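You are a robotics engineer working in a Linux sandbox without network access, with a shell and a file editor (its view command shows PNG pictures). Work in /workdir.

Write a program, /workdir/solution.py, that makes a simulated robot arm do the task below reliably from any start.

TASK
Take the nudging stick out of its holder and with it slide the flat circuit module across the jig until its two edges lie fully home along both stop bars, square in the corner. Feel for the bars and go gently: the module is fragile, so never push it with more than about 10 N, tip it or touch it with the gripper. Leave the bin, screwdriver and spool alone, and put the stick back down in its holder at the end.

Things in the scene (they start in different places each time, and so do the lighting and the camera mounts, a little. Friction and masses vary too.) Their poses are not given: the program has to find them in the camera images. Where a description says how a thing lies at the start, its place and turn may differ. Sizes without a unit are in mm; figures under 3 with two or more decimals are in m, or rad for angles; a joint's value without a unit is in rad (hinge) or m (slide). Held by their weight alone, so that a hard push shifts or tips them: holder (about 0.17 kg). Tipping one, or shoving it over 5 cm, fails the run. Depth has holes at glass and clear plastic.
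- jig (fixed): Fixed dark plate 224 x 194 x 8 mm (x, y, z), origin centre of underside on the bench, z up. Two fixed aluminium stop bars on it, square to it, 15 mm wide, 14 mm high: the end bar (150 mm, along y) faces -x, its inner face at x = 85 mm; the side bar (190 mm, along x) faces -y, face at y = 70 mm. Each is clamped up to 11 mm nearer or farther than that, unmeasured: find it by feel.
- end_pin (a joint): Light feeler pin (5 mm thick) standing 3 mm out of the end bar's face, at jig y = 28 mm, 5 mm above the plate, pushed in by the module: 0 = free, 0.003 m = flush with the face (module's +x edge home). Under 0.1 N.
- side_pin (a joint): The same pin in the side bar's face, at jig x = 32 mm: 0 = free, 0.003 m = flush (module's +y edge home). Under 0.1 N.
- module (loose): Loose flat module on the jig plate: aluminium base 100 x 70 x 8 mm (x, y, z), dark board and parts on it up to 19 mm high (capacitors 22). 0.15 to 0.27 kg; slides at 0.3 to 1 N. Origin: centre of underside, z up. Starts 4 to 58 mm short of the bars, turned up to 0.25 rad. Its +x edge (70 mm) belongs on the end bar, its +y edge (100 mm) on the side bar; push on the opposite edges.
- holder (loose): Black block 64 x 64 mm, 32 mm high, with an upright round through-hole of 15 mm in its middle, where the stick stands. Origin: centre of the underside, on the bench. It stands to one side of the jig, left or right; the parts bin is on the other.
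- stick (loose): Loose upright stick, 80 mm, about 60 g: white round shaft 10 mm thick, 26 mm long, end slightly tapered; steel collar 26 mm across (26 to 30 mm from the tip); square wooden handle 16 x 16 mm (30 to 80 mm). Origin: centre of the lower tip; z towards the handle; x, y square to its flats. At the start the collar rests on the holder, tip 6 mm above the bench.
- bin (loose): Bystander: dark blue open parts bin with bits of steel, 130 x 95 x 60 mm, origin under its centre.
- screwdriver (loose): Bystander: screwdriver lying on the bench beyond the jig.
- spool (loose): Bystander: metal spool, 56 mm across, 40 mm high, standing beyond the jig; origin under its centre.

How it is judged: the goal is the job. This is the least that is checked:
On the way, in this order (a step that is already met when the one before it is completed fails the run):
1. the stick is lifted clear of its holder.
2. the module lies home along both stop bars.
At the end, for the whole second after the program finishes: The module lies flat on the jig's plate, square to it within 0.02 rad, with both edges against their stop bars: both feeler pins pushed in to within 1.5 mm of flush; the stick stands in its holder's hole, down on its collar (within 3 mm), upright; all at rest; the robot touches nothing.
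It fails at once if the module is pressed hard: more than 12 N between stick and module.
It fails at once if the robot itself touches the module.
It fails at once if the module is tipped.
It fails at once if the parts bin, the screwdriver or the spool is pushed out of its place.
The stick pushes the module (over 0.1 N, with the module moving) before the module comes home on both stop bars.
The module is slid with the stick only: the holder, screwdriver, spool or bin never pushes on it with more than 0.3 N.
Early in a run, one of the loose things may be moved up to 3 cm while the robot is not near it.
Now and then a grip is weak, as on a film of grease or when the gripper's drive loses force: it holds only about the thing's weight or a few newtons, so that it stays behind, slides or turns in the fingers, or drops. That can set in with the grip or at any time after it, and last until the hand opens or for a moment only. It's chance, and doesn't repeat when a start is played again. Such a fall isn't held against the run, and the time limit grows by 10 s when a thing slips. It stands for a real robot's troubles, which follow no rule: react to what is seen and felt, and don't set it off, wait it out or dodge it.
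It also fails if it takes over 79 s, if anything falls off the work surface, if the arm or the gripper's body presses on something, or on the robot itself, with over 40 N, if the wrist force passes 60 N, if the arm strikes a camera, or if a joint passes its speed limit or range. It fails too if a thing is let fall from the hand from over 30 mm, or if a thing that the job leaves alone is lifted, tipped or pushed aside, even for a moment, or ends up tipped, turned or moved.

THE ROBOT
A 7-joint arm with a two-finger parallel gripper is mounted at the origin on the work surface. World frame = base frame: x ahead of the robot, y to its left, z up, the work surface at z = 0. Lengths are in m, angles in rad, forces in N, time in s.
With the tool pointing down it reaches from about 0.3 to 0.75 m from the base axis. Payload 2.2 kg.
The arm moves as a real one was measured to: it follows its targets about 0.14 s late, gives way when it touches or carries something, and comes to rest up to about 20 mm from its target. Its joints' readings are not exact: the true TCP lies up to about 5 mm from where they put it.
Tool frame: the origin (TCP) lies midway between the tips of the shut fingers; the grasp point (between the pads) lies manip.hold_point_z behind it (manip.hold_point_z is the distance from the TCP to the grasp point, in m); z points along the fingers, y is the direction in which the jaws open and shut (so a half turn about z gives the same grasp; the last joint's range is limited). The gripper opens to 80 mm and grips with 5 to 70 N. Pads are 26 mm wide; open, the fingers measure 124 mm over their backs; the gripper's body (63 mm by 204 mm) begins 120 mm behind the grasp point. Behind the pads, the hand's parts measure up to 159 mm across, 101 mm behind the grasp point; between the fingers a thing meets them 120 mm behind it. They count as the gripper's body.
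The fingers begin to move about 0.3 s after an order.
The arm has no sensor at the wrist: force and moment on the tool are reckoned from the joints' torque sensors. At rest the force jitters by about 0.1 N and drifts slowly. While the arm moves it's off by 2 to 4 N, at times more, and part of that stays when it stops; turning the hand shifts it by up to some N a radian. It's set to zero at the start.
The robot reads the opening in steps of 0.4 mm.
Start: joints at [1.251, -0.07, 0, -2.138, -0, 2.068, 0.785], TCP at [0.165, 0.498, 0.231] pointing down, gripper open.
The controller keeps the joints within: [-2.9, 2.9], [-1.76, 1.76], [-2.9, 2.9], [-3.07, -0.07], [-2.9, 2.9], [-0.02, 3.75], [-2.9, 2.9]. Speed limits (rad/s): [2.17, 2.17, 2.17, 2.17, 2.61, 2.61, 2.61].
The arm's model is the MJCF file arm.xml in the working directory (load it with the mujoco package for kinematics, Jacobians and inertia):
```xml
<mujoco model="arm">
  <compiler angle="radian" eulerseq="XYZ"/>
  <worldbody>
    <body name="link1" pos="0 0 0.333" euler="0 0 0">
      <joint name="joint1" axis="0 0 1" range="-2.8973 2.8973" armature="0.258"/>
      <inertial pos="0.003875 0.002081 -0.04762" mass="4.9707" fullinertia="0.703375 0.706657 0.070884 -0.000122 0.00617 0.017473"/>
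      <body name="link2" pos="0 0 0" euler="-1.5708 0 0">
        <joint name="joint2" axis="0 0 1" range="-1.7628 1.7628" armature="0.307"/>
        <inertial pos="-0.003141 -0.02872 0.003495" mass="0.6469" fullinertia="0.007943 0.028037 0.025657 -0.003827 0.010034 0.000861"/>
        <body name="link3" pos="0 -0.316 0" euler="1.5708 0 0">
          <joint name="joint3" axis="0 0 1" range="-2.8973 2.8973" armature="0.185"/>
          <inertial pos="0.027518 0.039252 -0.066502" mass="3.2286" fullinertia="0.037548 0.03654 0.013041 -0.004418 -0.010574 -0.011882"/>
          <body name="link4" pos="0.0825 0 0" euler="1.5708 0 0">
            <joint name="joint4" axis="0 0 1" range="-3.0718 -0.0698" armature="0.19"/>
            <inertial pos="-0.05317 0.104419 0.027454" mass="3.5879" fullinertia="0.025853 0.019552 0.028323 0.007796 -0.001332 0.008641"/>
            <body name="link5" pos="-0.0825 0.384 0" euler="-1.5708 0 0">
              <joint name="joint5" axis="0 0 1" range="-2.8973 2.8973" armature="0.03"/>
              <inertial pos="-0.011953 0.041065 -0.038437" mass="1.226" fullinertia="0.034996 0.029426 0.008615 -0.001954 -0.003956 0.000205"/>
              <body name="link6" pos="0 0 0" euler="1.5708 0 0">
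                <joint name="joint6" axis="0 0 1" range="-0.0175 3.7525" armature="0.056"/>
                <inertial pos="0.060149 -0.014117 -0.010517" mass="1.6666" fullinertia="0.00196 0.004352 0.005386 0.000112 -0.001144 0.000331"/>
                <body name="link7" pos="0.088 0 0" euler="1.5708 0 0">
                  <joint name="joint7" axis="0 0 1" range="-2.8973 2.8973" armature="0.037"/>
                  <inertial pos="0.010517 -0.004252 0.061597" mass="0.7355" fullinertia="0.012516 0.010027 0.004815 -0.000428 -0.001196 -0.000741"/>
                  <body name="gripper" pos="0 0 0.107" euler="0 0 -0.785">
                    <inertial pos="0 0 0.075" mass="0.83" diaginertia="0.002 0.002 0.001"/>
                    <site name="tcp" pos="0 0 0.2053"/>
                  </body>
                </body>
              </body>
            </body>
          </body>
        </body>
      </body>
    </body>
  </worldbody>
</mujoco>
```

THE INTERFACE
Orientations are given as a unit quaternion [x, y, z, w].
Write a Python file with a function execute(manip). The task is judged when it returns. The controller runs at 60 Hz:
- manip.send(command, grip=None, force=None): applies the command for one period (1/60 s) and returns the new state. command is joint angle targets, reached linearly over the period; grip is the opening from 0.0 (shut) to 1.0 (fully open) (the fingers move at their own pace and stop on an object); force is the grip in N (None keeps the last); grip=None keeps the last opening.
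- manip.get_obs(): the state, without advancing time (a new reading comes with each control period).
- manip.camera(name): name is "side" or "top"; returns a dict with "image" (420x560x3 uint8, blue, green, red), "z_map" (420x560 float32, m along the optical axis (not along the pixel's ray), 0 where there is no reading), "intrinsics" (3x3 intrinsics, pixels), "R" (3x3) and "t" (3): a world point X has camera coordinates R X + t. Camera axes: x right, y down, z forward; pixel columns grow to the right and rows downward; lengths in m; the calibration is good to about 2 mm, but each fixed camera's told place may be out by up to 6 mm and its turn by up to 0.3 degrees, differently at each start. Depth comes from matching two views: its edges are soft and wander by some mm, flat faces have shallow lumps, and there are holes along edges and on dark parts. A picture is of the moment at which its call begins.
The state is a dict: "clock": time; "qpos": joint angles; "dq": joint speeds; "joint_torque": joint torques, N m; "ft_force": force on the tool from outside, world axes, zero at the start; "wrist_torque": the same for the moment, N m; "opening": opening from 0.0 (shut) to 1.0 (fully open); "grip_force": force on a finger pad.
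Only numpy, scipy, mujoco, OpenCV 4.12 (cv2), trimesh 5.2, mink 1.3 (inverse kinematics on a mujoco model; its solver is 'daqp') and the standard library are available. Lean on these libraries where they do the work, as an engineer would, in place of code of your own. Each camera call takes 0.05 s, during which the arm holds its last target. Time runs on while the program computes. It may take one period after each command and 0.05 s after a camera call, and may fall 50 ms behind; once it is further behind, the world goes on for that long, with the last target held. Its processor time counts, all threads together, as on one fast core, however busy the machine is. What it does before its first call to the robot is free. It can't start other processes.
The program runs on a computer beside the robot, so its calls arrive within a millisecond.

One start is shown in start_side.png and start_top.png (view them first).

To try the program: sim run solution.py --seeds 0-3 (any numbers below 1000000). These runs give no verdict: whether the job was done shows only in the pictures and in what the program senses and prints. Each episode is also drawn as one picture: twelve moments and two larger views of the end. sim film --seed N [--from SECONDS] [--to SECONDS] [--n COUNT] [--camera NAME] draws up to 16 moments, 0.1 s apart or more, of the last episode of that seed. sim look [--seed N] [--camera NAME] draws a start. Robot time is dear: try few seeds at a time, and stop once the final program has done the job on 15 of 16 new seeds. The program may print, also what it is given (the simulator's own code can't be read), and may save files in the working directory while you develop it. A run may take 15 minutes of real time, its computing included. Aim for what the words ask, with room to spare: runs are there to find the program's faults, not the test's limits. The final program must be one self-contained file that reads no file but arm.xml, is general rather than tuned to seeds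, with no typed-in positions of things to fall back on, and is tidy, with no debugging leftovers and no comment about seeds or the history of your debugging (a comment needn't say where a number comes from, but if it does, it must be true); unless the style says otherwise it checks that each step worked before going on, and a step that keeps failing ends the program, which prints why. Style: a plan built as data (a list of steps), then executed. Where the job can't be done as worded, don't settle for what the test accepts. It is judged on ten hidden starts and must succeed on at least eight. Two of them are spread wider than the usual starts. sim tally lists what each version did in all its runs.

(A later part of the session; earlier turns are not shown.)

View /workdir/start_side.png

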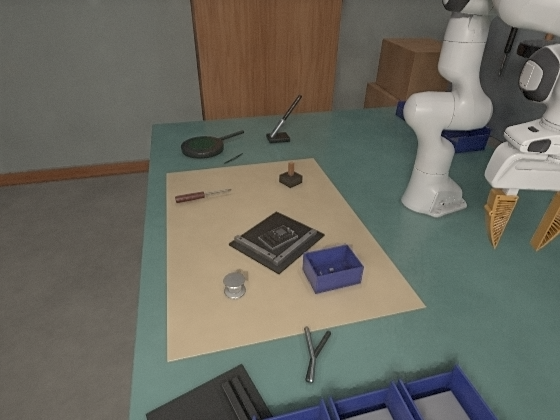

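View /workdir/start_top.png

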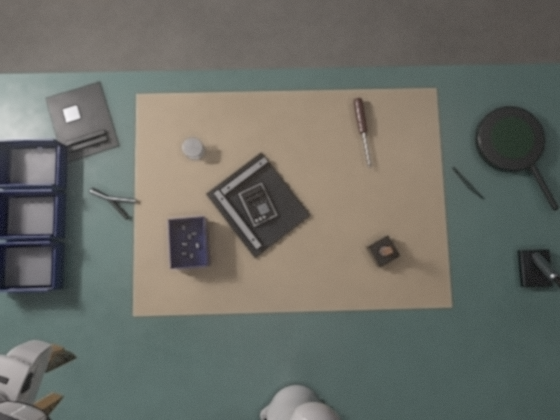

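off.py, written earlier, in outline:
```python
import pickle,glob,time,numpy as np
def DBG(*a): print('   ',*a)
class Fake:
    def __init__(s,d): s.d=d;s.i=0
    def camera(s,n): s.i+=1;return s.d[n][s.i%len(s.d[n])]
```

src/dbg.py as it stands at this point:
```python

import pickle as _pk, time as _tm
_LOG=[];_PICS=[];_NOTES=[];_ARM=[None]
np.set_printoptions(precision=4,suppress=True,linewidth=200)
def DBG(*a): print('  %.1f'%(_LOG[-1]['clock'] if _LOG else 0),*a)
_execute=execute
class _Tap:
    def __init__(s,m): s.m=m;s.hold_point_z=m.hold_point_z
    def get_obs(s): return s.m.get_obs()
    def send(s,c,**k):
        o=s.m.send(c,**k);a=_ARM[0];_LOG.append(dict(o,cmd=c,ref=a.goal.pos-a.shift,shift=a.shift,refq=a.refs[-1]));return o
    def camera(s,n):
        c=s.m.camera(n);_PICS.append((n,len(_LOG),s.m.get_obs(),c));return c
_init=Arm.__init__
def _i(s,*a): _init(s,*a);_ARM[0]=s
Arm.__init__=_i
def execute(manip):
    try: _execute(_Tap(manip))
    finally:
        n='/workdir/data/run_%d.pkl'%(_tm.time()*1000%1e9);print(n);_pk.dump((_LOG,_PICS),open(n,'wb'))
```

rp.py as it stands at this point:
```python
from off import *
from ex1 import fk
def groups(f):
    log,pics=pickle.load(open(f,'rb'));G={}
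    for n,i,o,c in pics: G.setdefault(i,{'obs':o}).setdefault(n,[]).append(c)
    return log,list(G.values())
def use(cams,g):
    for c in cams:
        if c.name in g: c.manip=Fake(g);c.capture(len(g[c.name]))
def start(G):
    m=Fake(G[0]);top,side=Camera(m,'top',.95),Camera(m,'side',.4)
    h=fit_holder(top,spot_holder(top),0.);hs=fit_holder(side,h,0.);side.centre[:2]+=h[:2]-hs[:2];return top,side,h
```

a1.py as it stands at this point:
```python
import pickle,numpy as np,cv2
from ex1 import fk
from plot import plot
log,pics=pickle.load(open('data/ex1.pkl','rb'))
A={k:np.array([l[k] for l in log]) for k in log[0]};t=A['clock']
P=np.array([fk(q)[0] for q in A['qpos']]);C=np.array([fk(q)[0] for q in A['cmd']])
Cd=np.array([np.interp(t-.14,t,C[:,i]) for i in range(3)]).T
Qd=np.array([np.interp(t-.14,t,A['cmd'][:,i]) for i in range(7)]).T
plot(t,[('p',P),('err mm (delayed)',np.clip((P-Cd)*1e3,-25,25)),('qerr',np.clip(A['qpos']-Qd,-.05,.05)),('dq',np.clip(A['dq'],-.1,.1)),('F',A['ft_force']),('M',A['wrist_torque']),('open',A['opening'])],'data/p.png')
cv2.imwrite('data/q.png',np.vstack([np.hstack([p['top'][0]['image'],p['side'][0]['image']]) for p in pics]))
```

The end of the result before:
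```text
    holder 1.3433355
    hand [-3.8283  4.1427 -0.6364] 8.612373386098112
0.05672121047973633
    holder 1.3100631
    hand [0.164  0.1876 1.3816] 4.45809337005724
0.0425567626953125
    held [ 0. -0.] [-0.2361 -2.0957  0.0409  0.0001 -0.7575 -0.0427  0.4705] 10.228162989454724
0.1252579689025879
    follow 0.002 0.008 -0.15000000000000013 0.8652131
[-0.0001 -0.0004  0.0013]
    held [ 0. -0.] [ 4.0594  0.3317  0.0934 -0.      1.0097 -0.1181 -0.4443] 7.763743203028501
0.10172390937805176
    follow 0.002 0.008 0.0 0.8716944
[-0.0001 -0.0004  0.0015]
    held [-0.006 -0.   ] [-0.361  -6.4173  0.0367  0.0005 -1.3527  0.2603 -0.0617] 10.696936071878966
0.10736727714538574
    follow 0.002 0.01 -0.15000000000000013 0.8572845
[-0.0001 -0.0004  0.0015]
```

```bash
cd /workdir; sim run dev.py --seeds 3-5
```

```text
seed 3: stopped at 63.50 s: the program stopped with an error, or used up its computing time (63.5 s, 2.58 s of it while the program computed)
  peaks (forces smoothed over 0.04 s; joint_speed as a share of its limit): {'wrist_N': 6.04, 'joint_speed': 0.76}
  printed:
    Traceback (most recent call last):
      File "/workdir/dev.py", line 1184, in execute
        n='/workdir/data/run_%d.pkl'%(_tm.time()*1000%1e9);print(n);_pk.dump((_LOG,_PICS),open(n,'wb'))
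                                                                    ~~~~~~~~^^^^^^^^^^^^^^^^^^^^^^^^^^^
    OSError: [Errno 27] File too large
      0.0 module 0.6510137 18.430099695225902 [-0.      0.004  -0.0153  0.0009  0.0022  0.0034]
      0.0 holder 1.3146806
      0.0 survey [0.46  0.332 1.4  ] [0.5065 0.0396 0.    ] 0.13496693266904713 [0.0754 0.0657] [-0.002   0.006   0.2347]
      3.6 holder 1.312799
      3.6 stick yaw -0.287721393593813 [ 0.0662  1.0795 -0.2007 -0.1482]
      3.6 holder [0.4583 0.3328 1.3701] [-0.0015  0.0048 -0.0071] 0.08302775829831288
      3.6 hand [-0.1059 -1.916   0.5082] 8.140448902130002
      7.3 gap 0.0139527950310559
      8.7 held [ 0. -0.] [ 2.7094  0.104   0.1388  0.0002  0.8432 -1.4222  0.9295] 10.557262404919284
      8.7 module 0.65869844 19.546706607924865 [-0.0003  0.0038  0.0294  0.     -0.0001 -0.0002]
      8.7 module [27.702 24.879] [-0.0023  0.0058  0.2294] [0.0754 0.0656]
      12.6 felt 2.0 4.1 18.9 26.0
      12.6 plate 0.0003737183239020947
      15.1 felt 3.9 4.3 43.7 56.0
      15.1 stroke 1 True 2.24 [-0.0099 -0.0116  0.0102]
      19.9 felt 4.9 4.1 39.6 46.4
      19.9 stroke 0 True -1.85 [-0.0277  0.022   0.0093]
      23.3 felt 3.2 4.2 15.2 28.0
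      23.3 stroke 1 True 2.31 [ 0.0141 -0.0117  0.0106]
      25.8 held [ 0. -0.] [ 1.8163  0.09    0.0984 -0.0001  0.413  -0.8751  0.7972] 8.460310920078454
      25.8 module 0.65858215 21.41879716866726 [ 0.003  -0.0017 -0.0053 -0.0001  0.      0.0005]
      25.8 module [-3.6636  2.3734] [ 0.029   0.0283 -0.0053] [0.0753 0.0657]
    'slide the module home' failed: the module is [-3.7  2.4] mm from the bars, turned by -0.005 rad.
      25.8 module 0.6663865 21.463039757181463 [ 0.0031 -0.0017 -0.0064  0.      0.      0.    ]
      25.8 module [-3.727   2.3432] [ 0.0291  0.0283 -0.0064] [0.0753 0.0657]
      29.8 felt 1.8 4.2 18.9 26.0
      29.8 plate 0.00024257260838889128
      31.4 felt 2.8 4.1 17.2 30.4
      31.4 stroke 1 True 2.23 [ 0.0176 -0.0115  0.0097]
      35.0 felt 3.8 4.1 16.3 24.4
      35.0 stroke 0 True -1.78 [-0.0279  0.0192  0.0092]
      37.2 held [ 0. -0.] [ 1.9977  0.5221  0.0959 -0.0001  0.4684 -0.8423  1.2957] 11.056153257824333
      37.2 module 0.6662539 21.48604082291416 [ 0.0031 -0.0017 -0.0067 -0.     -0.      0.0001]
      37.2 module [-3.736   2.3675] [ 0.0291  0.0283 -0.0067] [0.0753 0.0657]
    'slide the module home' failed: the module is [-3.7  2.4] mm from the bars, turned by -0.007 rad.
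      37.2 module 0.66979545 21.43388697184519 [ 0.003  -0.0017 -0.0059 -0.     -0.     -0.    ]
      37.2 module [-3.6883  2.3771] [ 0.029   0.0283 -0.0059] [0.0753 0.0657]
      41.2 felt 2.1 4.0 18.8 26.0
      41.2 plate 0.0006760666547459618
      42.9 felt 3.9 4.0 18.6 30.4
      42.9 stroke 1 True 2.05 [ 0.0176 -0.0113  0.0102]
      46.3 felt 2.8 4.1 15.8 24.2
      46.3 stroke 0 True -2.32 [-0.0274  0.02    0.0099]
      48.3 held [ 0. -0.] [-5.1438  0.8646 -0.0878 -0.0002  0.4128 -1.859   1.1852] 8.842933172660361
      48.3 module 0.68512 23.029037170974593 [ 0.0013 -0.0027 -0.0239 -0.0002 -0.0002  0.0026]
      48.3 module [-2.2128  5.225 ] [ 0.0273  0.0253 -0.0239] [0.0751 0.0655]
    'slide the module home' failed: the module is [-2.2  5.2] mm from the bars, turned by -0.024 rad.
      48.3 module 0.6884799 23.1469987762422 [ 0.0009 -0.0031 -0.0211  0.      0.     -0.0003]
      48.3 module [-1.7357  5.6363] [ 0.0269  0.0249 -0.0211] [0.0751 0.0655]
      52.6 felt 1.6 4.2 17.9 26.0
      52.6 plate 0.0010313056250232586
      54.3 felt 2.8 4.1 21.0 33.4
      54.3 stroke 1 True 1.54 [ 0.0153 -0.011   0.0105]
      57.9 felt 4.5 4.2 19.7 26.3
      57.9 stroke 0 True -2.43 [-0.0275  0.0197  0.01  ]
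      61.1 felt 3.1 4.0 16.0 28.5
      61.1 stroke 1 True 1.41 [ 0.0139 -0.0109  0.0112]
      63.2 held [ 0. -0.] [ 2.0555 -0.4993  0.1145  0.0004  0.8558 -1.0101  0.4926] 9.583908041370371
      63.2 module 0.6711767 22.047125750385778 [ 0.003  -0.0019 -0.0098  0.0002  0.0001 -0.0024]
      63.2 module [-3.7045  2.5778] [ 0.029   0.0281 -0.0098] [0.0753 0.0657]
    'slide the module home' failed: the module is [-3.7  2.6] mm from the bars, turned by -0.010 rad.
    Giving up.
    /workdir/data/run_218922375.pkl
seed 4: ran (47.8 s, 1.9 s of it while the program computed)
  peaks (forces smoothed over 0.04 s; joint_speed as a share of its limit): {'wrist_N': 5.38, 'joint_speed': 0.76}
  printed:
      0.0 module 0.6570323 12.024188124303398 [-0.0012  0.0017 -0.007   0.0005  0.0006 -0.0033]
      0.0 holder 1.4197876
      0.0 survey [ 0.492 -0.208  0.1  ] [0.4896 0.1103 0.    ] -0.6771249538611264 [0.086  0.0721] [-0.0032  0.0057 -0.057 ]
      5.1 holder 1.4190611
      5.1 stick yaw -0.11741650916533747 [ 0.329   0.1144 -0.1305 -0.1408]
      5.1 holder [ 0.4923 -0.2063  0.0986] [ 0.0079 -0.0005  0.0055] 0.08582337342330293
      5.1 hand [-4.1183 -0.9204  0.1594] 5.181368376059877
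      9.4 gap 0.0139527950310559
      10.4 held [ 0. -0.] [ 0.838   0.8799  0.0243 -0.     -0.347  -0.292   0.8311] 5.544481514068063
      10.4 module 0.6547127 12.522022775645862 [-0.0012  0.0016 -0.0084  0.      0.      0.    ]
      10.4 module [39.1772 31.4757] [-0.0032  0.0056 -0.0584] [0.086  0.0721]
      13.4 felt 1.1 4.0 17.4 26.0
      13.4 plate 0.0009760853568051286
      16.3 felt 2.4 4.1 49.1 59.6
      16.3 stroke 1 True -0.46 [ 0.0013 -0.0024  0.0103]
      20.5 felt 3.1 4.1 56.4 69.8
      20.5 stroke 0 True 2.86 [-0.0219  0.0377  0.0108]
      23.9 felt 3.7 4.2 24.2 33.2
      23.9 stroke 1 True -1.01 [ 0.0261 -0.0019  0.0106]
      25.8 held [ 0. -0.] [ 1.8145  0.9596  0.0517  0.0001 -0.2991 -0.3457  0.9902] 5.792659851094411
      25.8 module 0.6345839 14.205480073893186 [-0.0027 -0.0003  0.0181  0.0002  0.0005 -0.0037]
      25.8 module [ 0.9239 -0.0997] [0.0353 0.0377 0.0181] [0.0862 0.0726]
    'slide the module home' failed: the module is [ 0.9 -0.1] mm from the bars, turned by 0.018 rad.
      25.8 module 0.64170355 14.223537166260902 [-0.0026 -0.0002  0.019  -0.      0.     -0.0002]
      25.8 module [ 0.8173 -0.1202] [0.0354 0.0378 0.019 ] [0.0862 0.0726]
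      29.3 felt 2.1 4.3 18.4 26.0
      29.3 plate 0.0010331459495087347
      31.0 felt 2.7 4.3 17.6 28.0
      31.0 stroke 1 True -0.35 [ 0.025  -0.002   0.0106]
      33.9 felt 3.3 4.0 16.2 28.8
      33.9 stroke 0 True 2.37 [-0.0212  0.0266  0.0108]
      37.0 felt 3.2 4.0 18.1 28.1
      37.0 stroke 1 True -0.47 [ 0.0254 -0.0019  0.0105]
      38.9 held [ 0. -0.] [ 2.7122  0.6543  0.0834 -0.     -0.3529 -0.3573  0.9626] 5.987952550868059
      38.9 module 0.65481395 14.198330270236024 [-0.0008 -0.0004  0.0047 -0.      0.      0.001 ]
      38.9 module [-1.0767  0.0193] [0.0372 0.0376 0.0047] [0.0862 0.0727]
      38.9 follow 0.002 0.004 -1.1102230246251565e-16 0.9715965
      38.9 holder now [ 0.4923 -0.2067  0.1104]
      43.1 felt 2.2 4.2 20.3 29.1
      43.1 seat 0 0.0008816001812892056
      46.1 end 0.08448502778126926
    Done: the module is home and the stick is back in its holder.
    /workdir/data/run_218905450.pkl
seed 5: stopped at 67.80 s: the program stopped with an error, or used up its computing time (67.8 s, 2.53 s of it while the program computed)
  peaks (forces smoothed over 0.04 s; joint_speed as a share of its limit): {'wrist_N': 6.47, 'joint_speed': 0.76}
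  printed:
    Traceback (most recent call last):
      File "/workdir/dev.py", line 1184, in execute
        n='/workdir/data/run_%d.pkl'%(_tm.time()*1000%1e9);print(n);_pk.dump((_LOG,_PICS),open(n,'wb'))
                                                                    ~~~~~~~~^^^^^^^^^^^^^^^^^^^^^^^^^^^
    OSError: [Errno 27] File too large
      0.0 module 0.7158302 11.822132372301256 [ 0.001  -0.0003 -0.021  -0.0004  0.0038 -0.0014]
      0.0 holder 1.3868905
      0.0 survey [0.416 0.356 1.1  ] [0.5056 0.0914 0.    ] -0.347472879554353 [0.0751 0.0863] [-0.001   0.0137  0.179 ]
      3.0 holder 1.3870181
      3.0 stick yaw 0.1759747915875456 [0.4861 0.8572 0.2642 0.7408]
      3.0 holder [0.4159 0.3557 1.1166] [-0.0004  0.0002  0.019 ] 0.08421286478575407
      3.0 hand [ 1.4228 -1.5823  1.1725] 8.111580764587496
      6.6 gap 0.0139527950310559
      7.7 held [ 0. -0.] [ 0.8649  1.3618  0.061   0.0001  0.0768 -1.4958  1.1523] 8.765400448936916
      7.7 module 0.7119943 12.09324493041536 [ 0.0011 -0.0002 -0.0213  0.      0.0001  0.0003]
      7.7 module [26.032  37.5678] [-0.0009  0.0138  0.1787] [0.0751 0.0863]
      10.8 felt 1.8 4.2 17.6 26.0
      10.8 plate 0.0014961696468505786
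      14.1 felt 3.4 4.2 58.4 67.8
      14.1 stroke 1 True -0.68 [-0.0103  0.012   0.0111]
      18.4 felt 3.9 4.0 39.7 46.9
      18.4 stroke 0 True -2.58 [-0.0273  0.0427  0.0107]
      22.1 felt 2.9 4.0 20.4 28.1
      22.1 stroke 1 True -3.17 [0.0152 0.0144 0.0113]
      24.0 held [ 0. -0.] [ 1.3336  1.6285  0.0852  0.     -0.0169 -1.1484  1.1653] 10.73067979872543
      24.0 module 0.77101576 13.002737653527294 [-0.002  -0.003  -0.0135  0.      0.0021  0.0028]
      24.0 module [1.1116 4.3656] [ 0.024   0.049  -0.0135] [0.0751 0.0884]
    'slide the module home' failed: the module is [1.1 4.4] mm from the bars, turned by -0.013 rad.
      24.0 module 0.7391846 12.97511935521342 [-0.0018 -0.0024 -0.0153 -0.     -0.0001 -0.0005]
      24.0 module [0.8896 3.7457] [ 0.0242  0.0496 -0.0153] [0.0751 0.0883]
      27.4 felt 1.9 4.1 17.4 26.0
      27.4 plate 0.0017964836250973434
      29.4 felt 3.0 4.2 22.0 31.4
      29.4 stroke 1 True -1.02 [0.0132 0.0143 0.0115]
      33.3 felt 5.1 4.0 24.2 29.0
      33.3 stroke 0 True -3.65 [-0.0263  0.0428  0.0108]
      36.7 felt 2.5 4.3 17.9 28.0
      36.7 stroke 1 True -0.97 [0.0142 0.0143 0.0116]
      38.6 held [ 0. -0.] [ 1.3704  1.4059  0.0842  0.0001  0.0385 -1.242   1.1636] 8.333330923888466
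      38.6 module 0.7481178 12.789467865458086 [-0.0017 -0.003  -0.0148  0.     -0.      0.    ]
      38.6 module [0.7409 4.2246] [ 0.0243  0.049  -0.0148] [0.0751 0.0883]
    'slide the module home' failed: the module is [0.7 4.2] mm from the bars, turned by -0.015 rad.
      38.6 module 0.745487 12.717396691032967 [-0.002  -0.0033 -0.0122 -0.      0.      0.0002]
      38.6 module [1.0975 4.6014] [ 0.024   0.0487 -0.0122] [0.0751 0.0883]
      42.1 felt 1.8 4.2 17.6 26.0
      42.1 plate 0.001576718264440509
      44.1 felt 2.6 4.2 22.4 32.3
      44.1 stroke 1 True -0.97 [0.0131 0.0143 0.0114]
      47.9 felt 3.8 4.0 22.8 29.2
      47.9 stroke 0 True -3.46 [-0.0265  0.0428  0.0108]
      51.3 felt 2.8 4.2 18.2 28.1
      51.3 stroke 1 True -1.04 [0.0143 0.0143 0.0113]
      53.2 held [ 0. -0.] [ 1.2966  1.7217  0.081   0.0002  0.0839 -1.1767  1.165 ] 11.480065119334162
      53.2 module 0.7474066 12.782911563764936 [-0.0018 -0.0031 -0.0147  0.      0.     -0.0002]
      53.2 module [0.8566 4.4283] [ 0.0242  0.0489 -0.0147] [0.0751 0.0883]
    'slide the module home' failed: the module is [0.9 4.4] mm from the bars, turned by -0.015 rad.
      53.2 module 0.7442317 12.739700987794956 [-0.0017 -0.003  -0.0159 -0.     -0.0001 -0.0001]
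      53.2 module [0.7616 4.2882] [ 0.0243  0.049  -0.0159] [0.0751 0.0883]
      56.5 felt 1.0 4.2 16.4 26.0
      56.5 plate 0.0019103501381793897
      58.6 felt 3.8 4.1 23.5 31.9
      58.6 stroke 1 True -1.14 [0.0133 0.0144 0.0116]
      62.3 felt 3.5 4.0 22.2 28.8
      62.3 stroke 0 True -3.4 [-0.0265  0.0427  0.0111]
      65.5 felt 2.7 4.1 18.2 28.1
      65.5 stroke 1 True -1.11 [0.0143 0.0143 0.0117]
      67.4 held [ 0.   -0.15] [ 0.3373  1.1898 -0.091   0.0001 -0.0787 -1.1128  0.8805] 12.384779827902918
      67.4 module 0.7461705 12.760017742577453 [-0.0019 -0.0031 -0.0143  0.      0.0001  0.0001]
      67.4 module [0.9445 4.4486] [ 0.0241  0.0489 -0.0143] [0.0751 0.0883]
    'slide the module home' failed: the module is [0.9 4.4] mm from the bars, turned by -0.014 rad.
    Giving up.
    /workdir/data/run_218927571.pkl
seed 3 drawn, picture: /workdir/pics/film_10_3.png
seed 4 drawn, picture: /workdir/pics/film_10_4.png
seed 5 drawn, picture: /workdir/pics/film_10_5.png
3 run
```

```bash
cd /workdir; ls -la data; python - <<'E'
s=open('src/dbg.py').read()
s=s.replace("_PICS.append((n,len(_LOG),s.m.get_obs(),c))","_PICS.append((n,len(_LOG),s.m.get_obs(),c))").replace("_pk.dump((_LOG,_PICS),open(n,'wb'))","_pk.dump((_LOG,len(_PICS)),open(n,'wb'));[_pk.dump(_PICS[i:i+10],open(n+'.%03d'%i,'wb')) for i in range(0,len(_PICS),10)]")
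open('src/dbg.py','w').write(s)
s=open('rp.py').read()
s=s.replace(";G={}\n",";G={}\n    if isinstance(pics,int): pics=[p for x in sorted(glob.glob(f+'.*')) for p in pickle.load(open(x,'rb'))]\n")
s=s.replace("G.setdefault(i,{'obs':o})","G.setdefault(i,{'obs':o,'shift':log[min(i,len(log)-1)].get('shift')})")
open('rp.py','w').write(s)
E
cat > a12.py <<'E'
from rp import *
log,G=groups('data/run_218905450.pkl');top,side,h=start(G);L=find_jig(top);r=[]
for g in G:
    if len(g.get('top',[]))>=3:
        use([top],g);L=find_module(top,L);c=L.jig([.02,.02,0]);r.append(np.vstack([draw(top,[],36,400,c),draw(top,L.solids(),36,400,c)]))
cv2.imwrite('data/p.png',np.hstack(r))
E
python a12.py
```

View /workdir/data/p.png

View /workdir/pics/film_10_5.png

```text
total 380512
drwxr-xr-x 2 agent agent     4096 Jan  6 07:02 .
drwxr-xr-x 5 agent agent     4096 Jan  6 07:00 ..
-rw-r--r-- 1 agent agent 13174887 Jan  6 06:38 cap_1799217500516.pkl
-rw-r--r-- 1 agent agent 13174887 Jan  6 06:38 cap_1799217500808.pkl
-rw-r--r-- 1 agent agent 13174887 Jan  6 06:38 cap_1799217500811.pkl
-rw-r--r-- 1 agent agent 13174887 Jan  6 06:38 cap_1799217500832.pkl
-rw-r--r-- 1 agent agent 27102297 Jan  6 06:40 ex1.pkl
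-rw-r--r-- 1 agent agent   292200 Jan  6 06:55 p.png
-rw-r--r-- 1 agent agent   211353 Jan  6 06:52 q.png
-rw-r--r-- 1 agent agent 56777105 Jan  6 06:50 run_218205180.pkl
-rw-r--r-- 1 agent agent 56765495 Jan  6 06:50 run_218210997.pkl
-rw-r--r-- 1 agent agent 54392863 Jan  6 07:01 run_218905450.pkl
-rw-r--r-- 1 agent agent 67108864 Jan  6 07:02 run_218922375.pkl
-rw-r--r-- 1 agent agent 67108864 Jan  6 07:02 run_218927571.pkl
-rw-r--r-- 1 agent agent  3455352 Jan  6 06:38 side.png
-rw-r--r-- 1 agent agent  3700111 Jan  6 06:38 top.png
    holder 1.4197876
    module 0.6569916 12.02326112358929 [-0.0012  0.0017 -0.007   0.0005  0.0006 -0.0033]
    module 0.6546099 12.520920248023792 [-0.0012  0.0016 -0.0084  0.      0.      0.    ]
    module 0.6408974 14.180181795699186 [-0.0027 -0.0003  0.0186  0.0002  0.0005 -0.0037]
    module 0.65483975 14.19726030204547 [-0.0008 -0.0004  0.0046 -0.      0.      0.0009]
```

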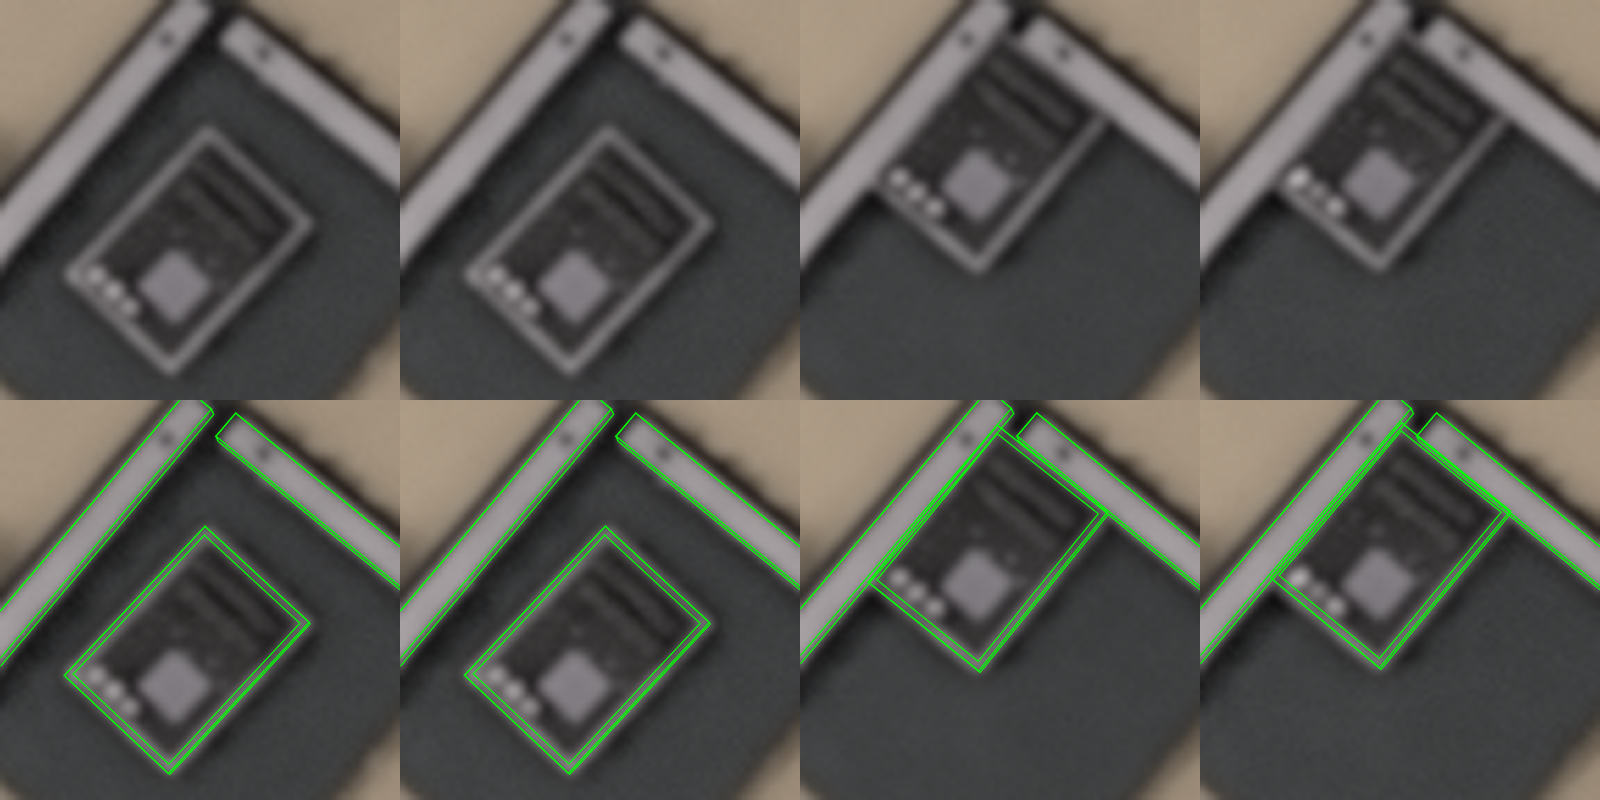

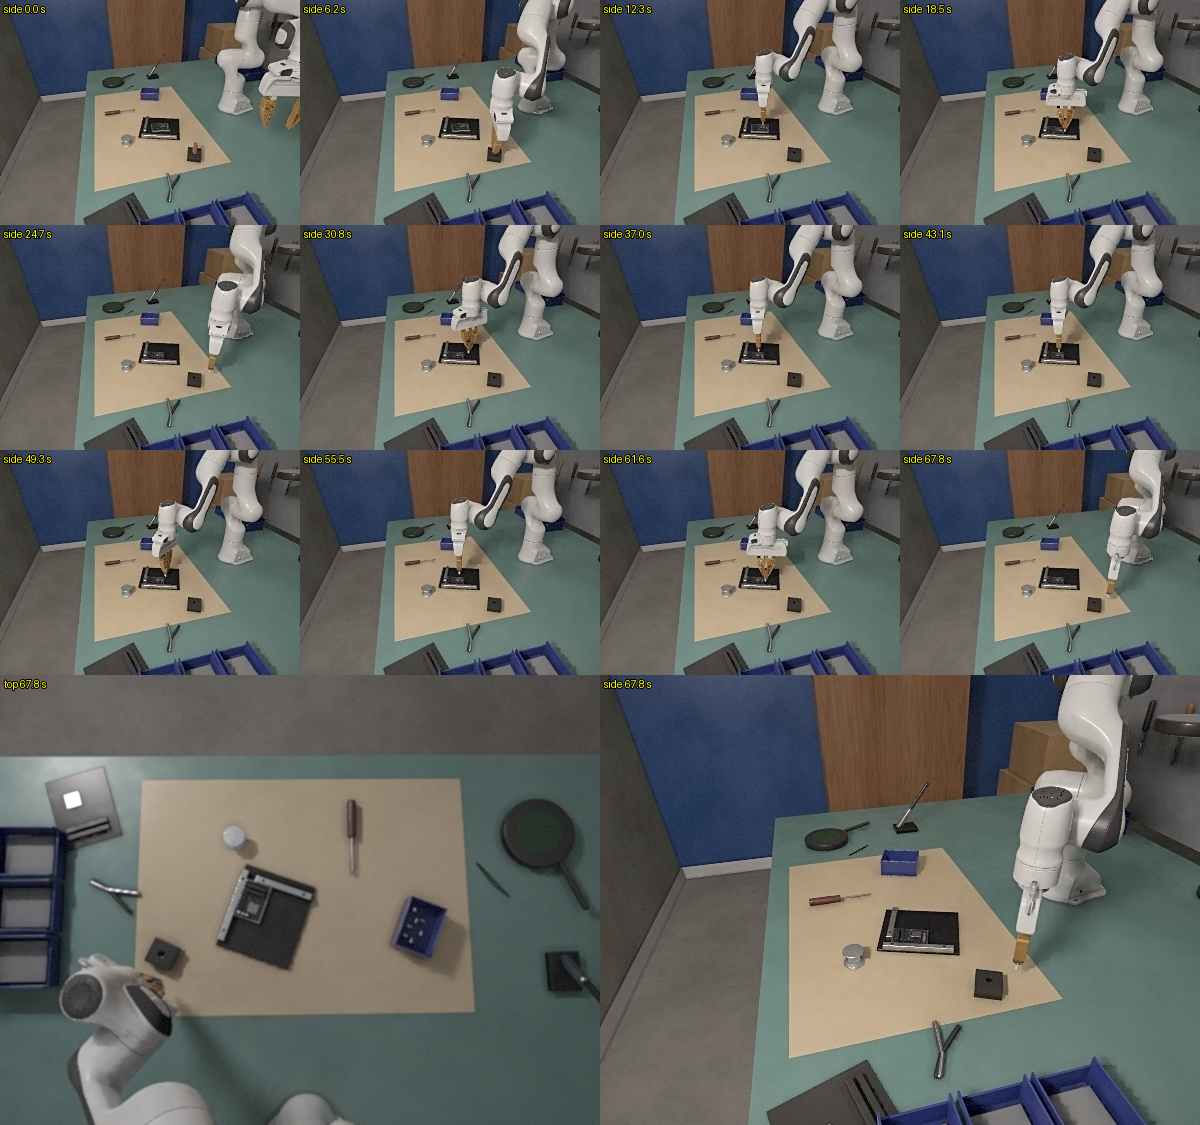

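```bash
cd /workdir; cat > fixp.py <<'E'
import pickle
for f in ('data/run_218922375.pkl','data/run_218927571.pkl'):
    u=pickle._Unpickler(open(f,'rb'))
    try:u.load()
    except Exception as e:pass
    log=[v for v in u.memo.values() if isinstance(v,list) and len(v)>1000][0]
    pics=[v for v in u.memo.values() if isinstance(v,tuple) and len(v)==4 and v[0] in('top','side')]
    print(len(log),len(pics));pickle.dump((log,pics),open(f,'wb'))
E
python fixp.py
cat > a13.py <<'E'
from rp import *
import off
off.DBG=lambda *a:0
rows=[];rows2=[]
for f in ('data/run_218922375.pkl','data/run_218905450.pkl','data/run_218927571.pkl'):
    log,G=groups(f);top,side,h=start(G);L=find_jig(top);r=[];r2=[]
    for g in G[1:]:
        use([top,side],g);p,R,_=fk(g['obs']['qpos']);T=Frame(p+g['shift'],R)
        if g['obs']['opening']<.25:
            r2.append(draw(side,[],12,250,T([0,0,.015])))
            if len(r2)==1:r2.append(draw(side,stick_solids(T*Frame(.036*UP,pointing_down(0))),12,250,T([0,0,.015])))
        if len(g.get('top',[]))>=3 and len(r)<2:
            L=find_module(top,L);c=L.jig([.02,.02,0]);r+=[draw(top,[],32,375,c),draw(top,L.solids(),32,375,c)]
    rows.append(np.hstack(r));rows2.append(np.hstack((r2+[r2[0]*0]*6)[:6]))
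cv2.imwrite('data/p.png',np.vstack(rows+rows2))
E
python a13.py
```

View /workdir/data/p.png

```text
3523 39
3784 39
Traceback (most recent call last):
  File "/workdir/a13.py", line 15, in <module>
    cv2.imwrite('data/p.png',np.vstack(rows+rows2))
                             ~~~~~~~~~^^^^^^^^^^^^
ValueError: all the input array dimensions except for the concatenation axis must match exactly, but along dimension 1, the array at index 0 has size 750 and the array at index 3 has size 1500
```

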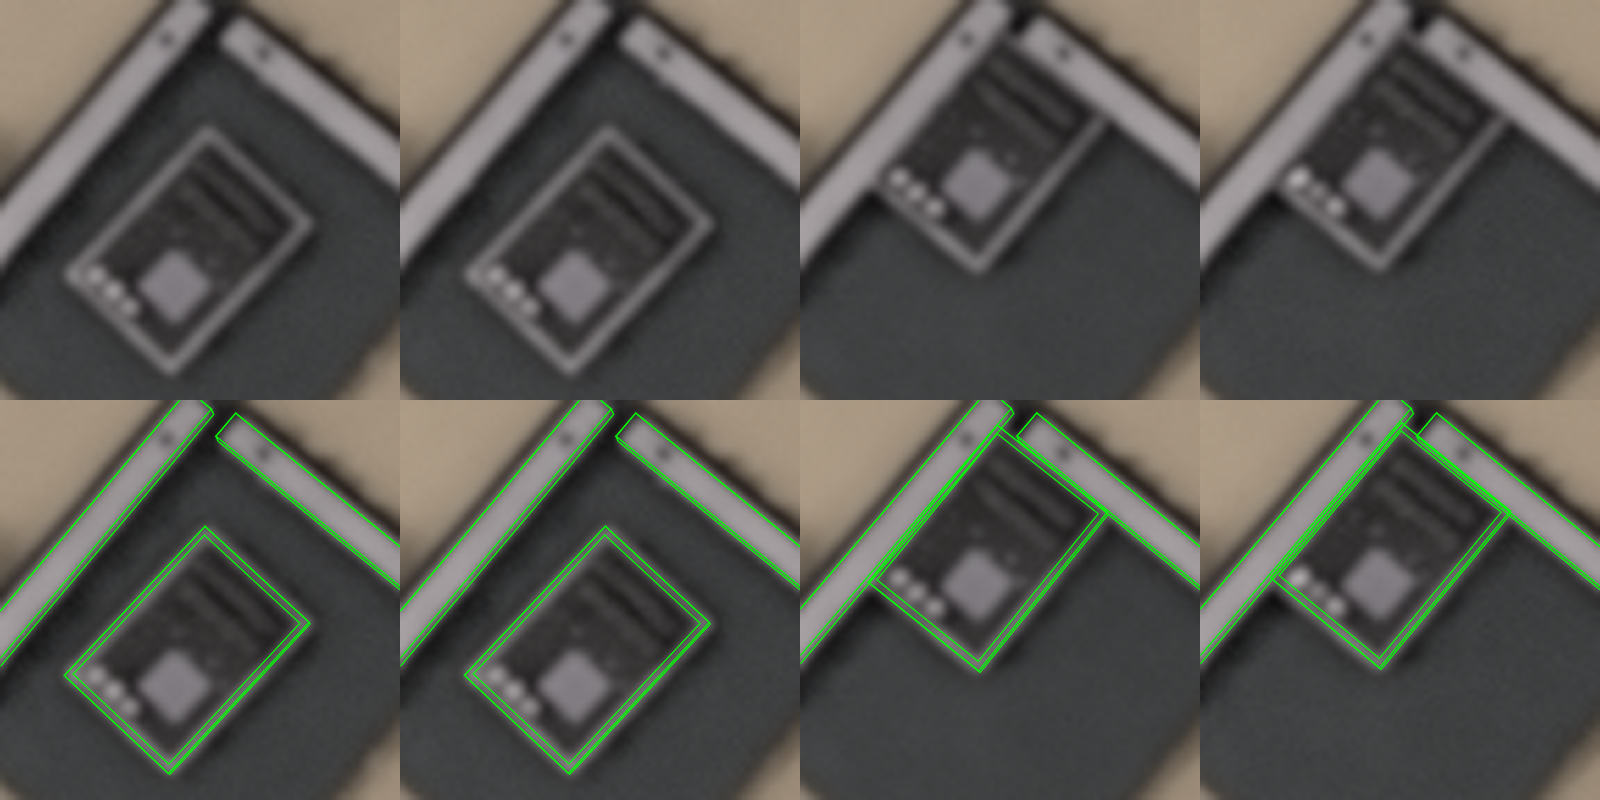

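```bash
cd /workdir; sed -i 's/len(r)<2/len(r)<4/' a13.py; python a13.py
```

View /workdir/data/p.png

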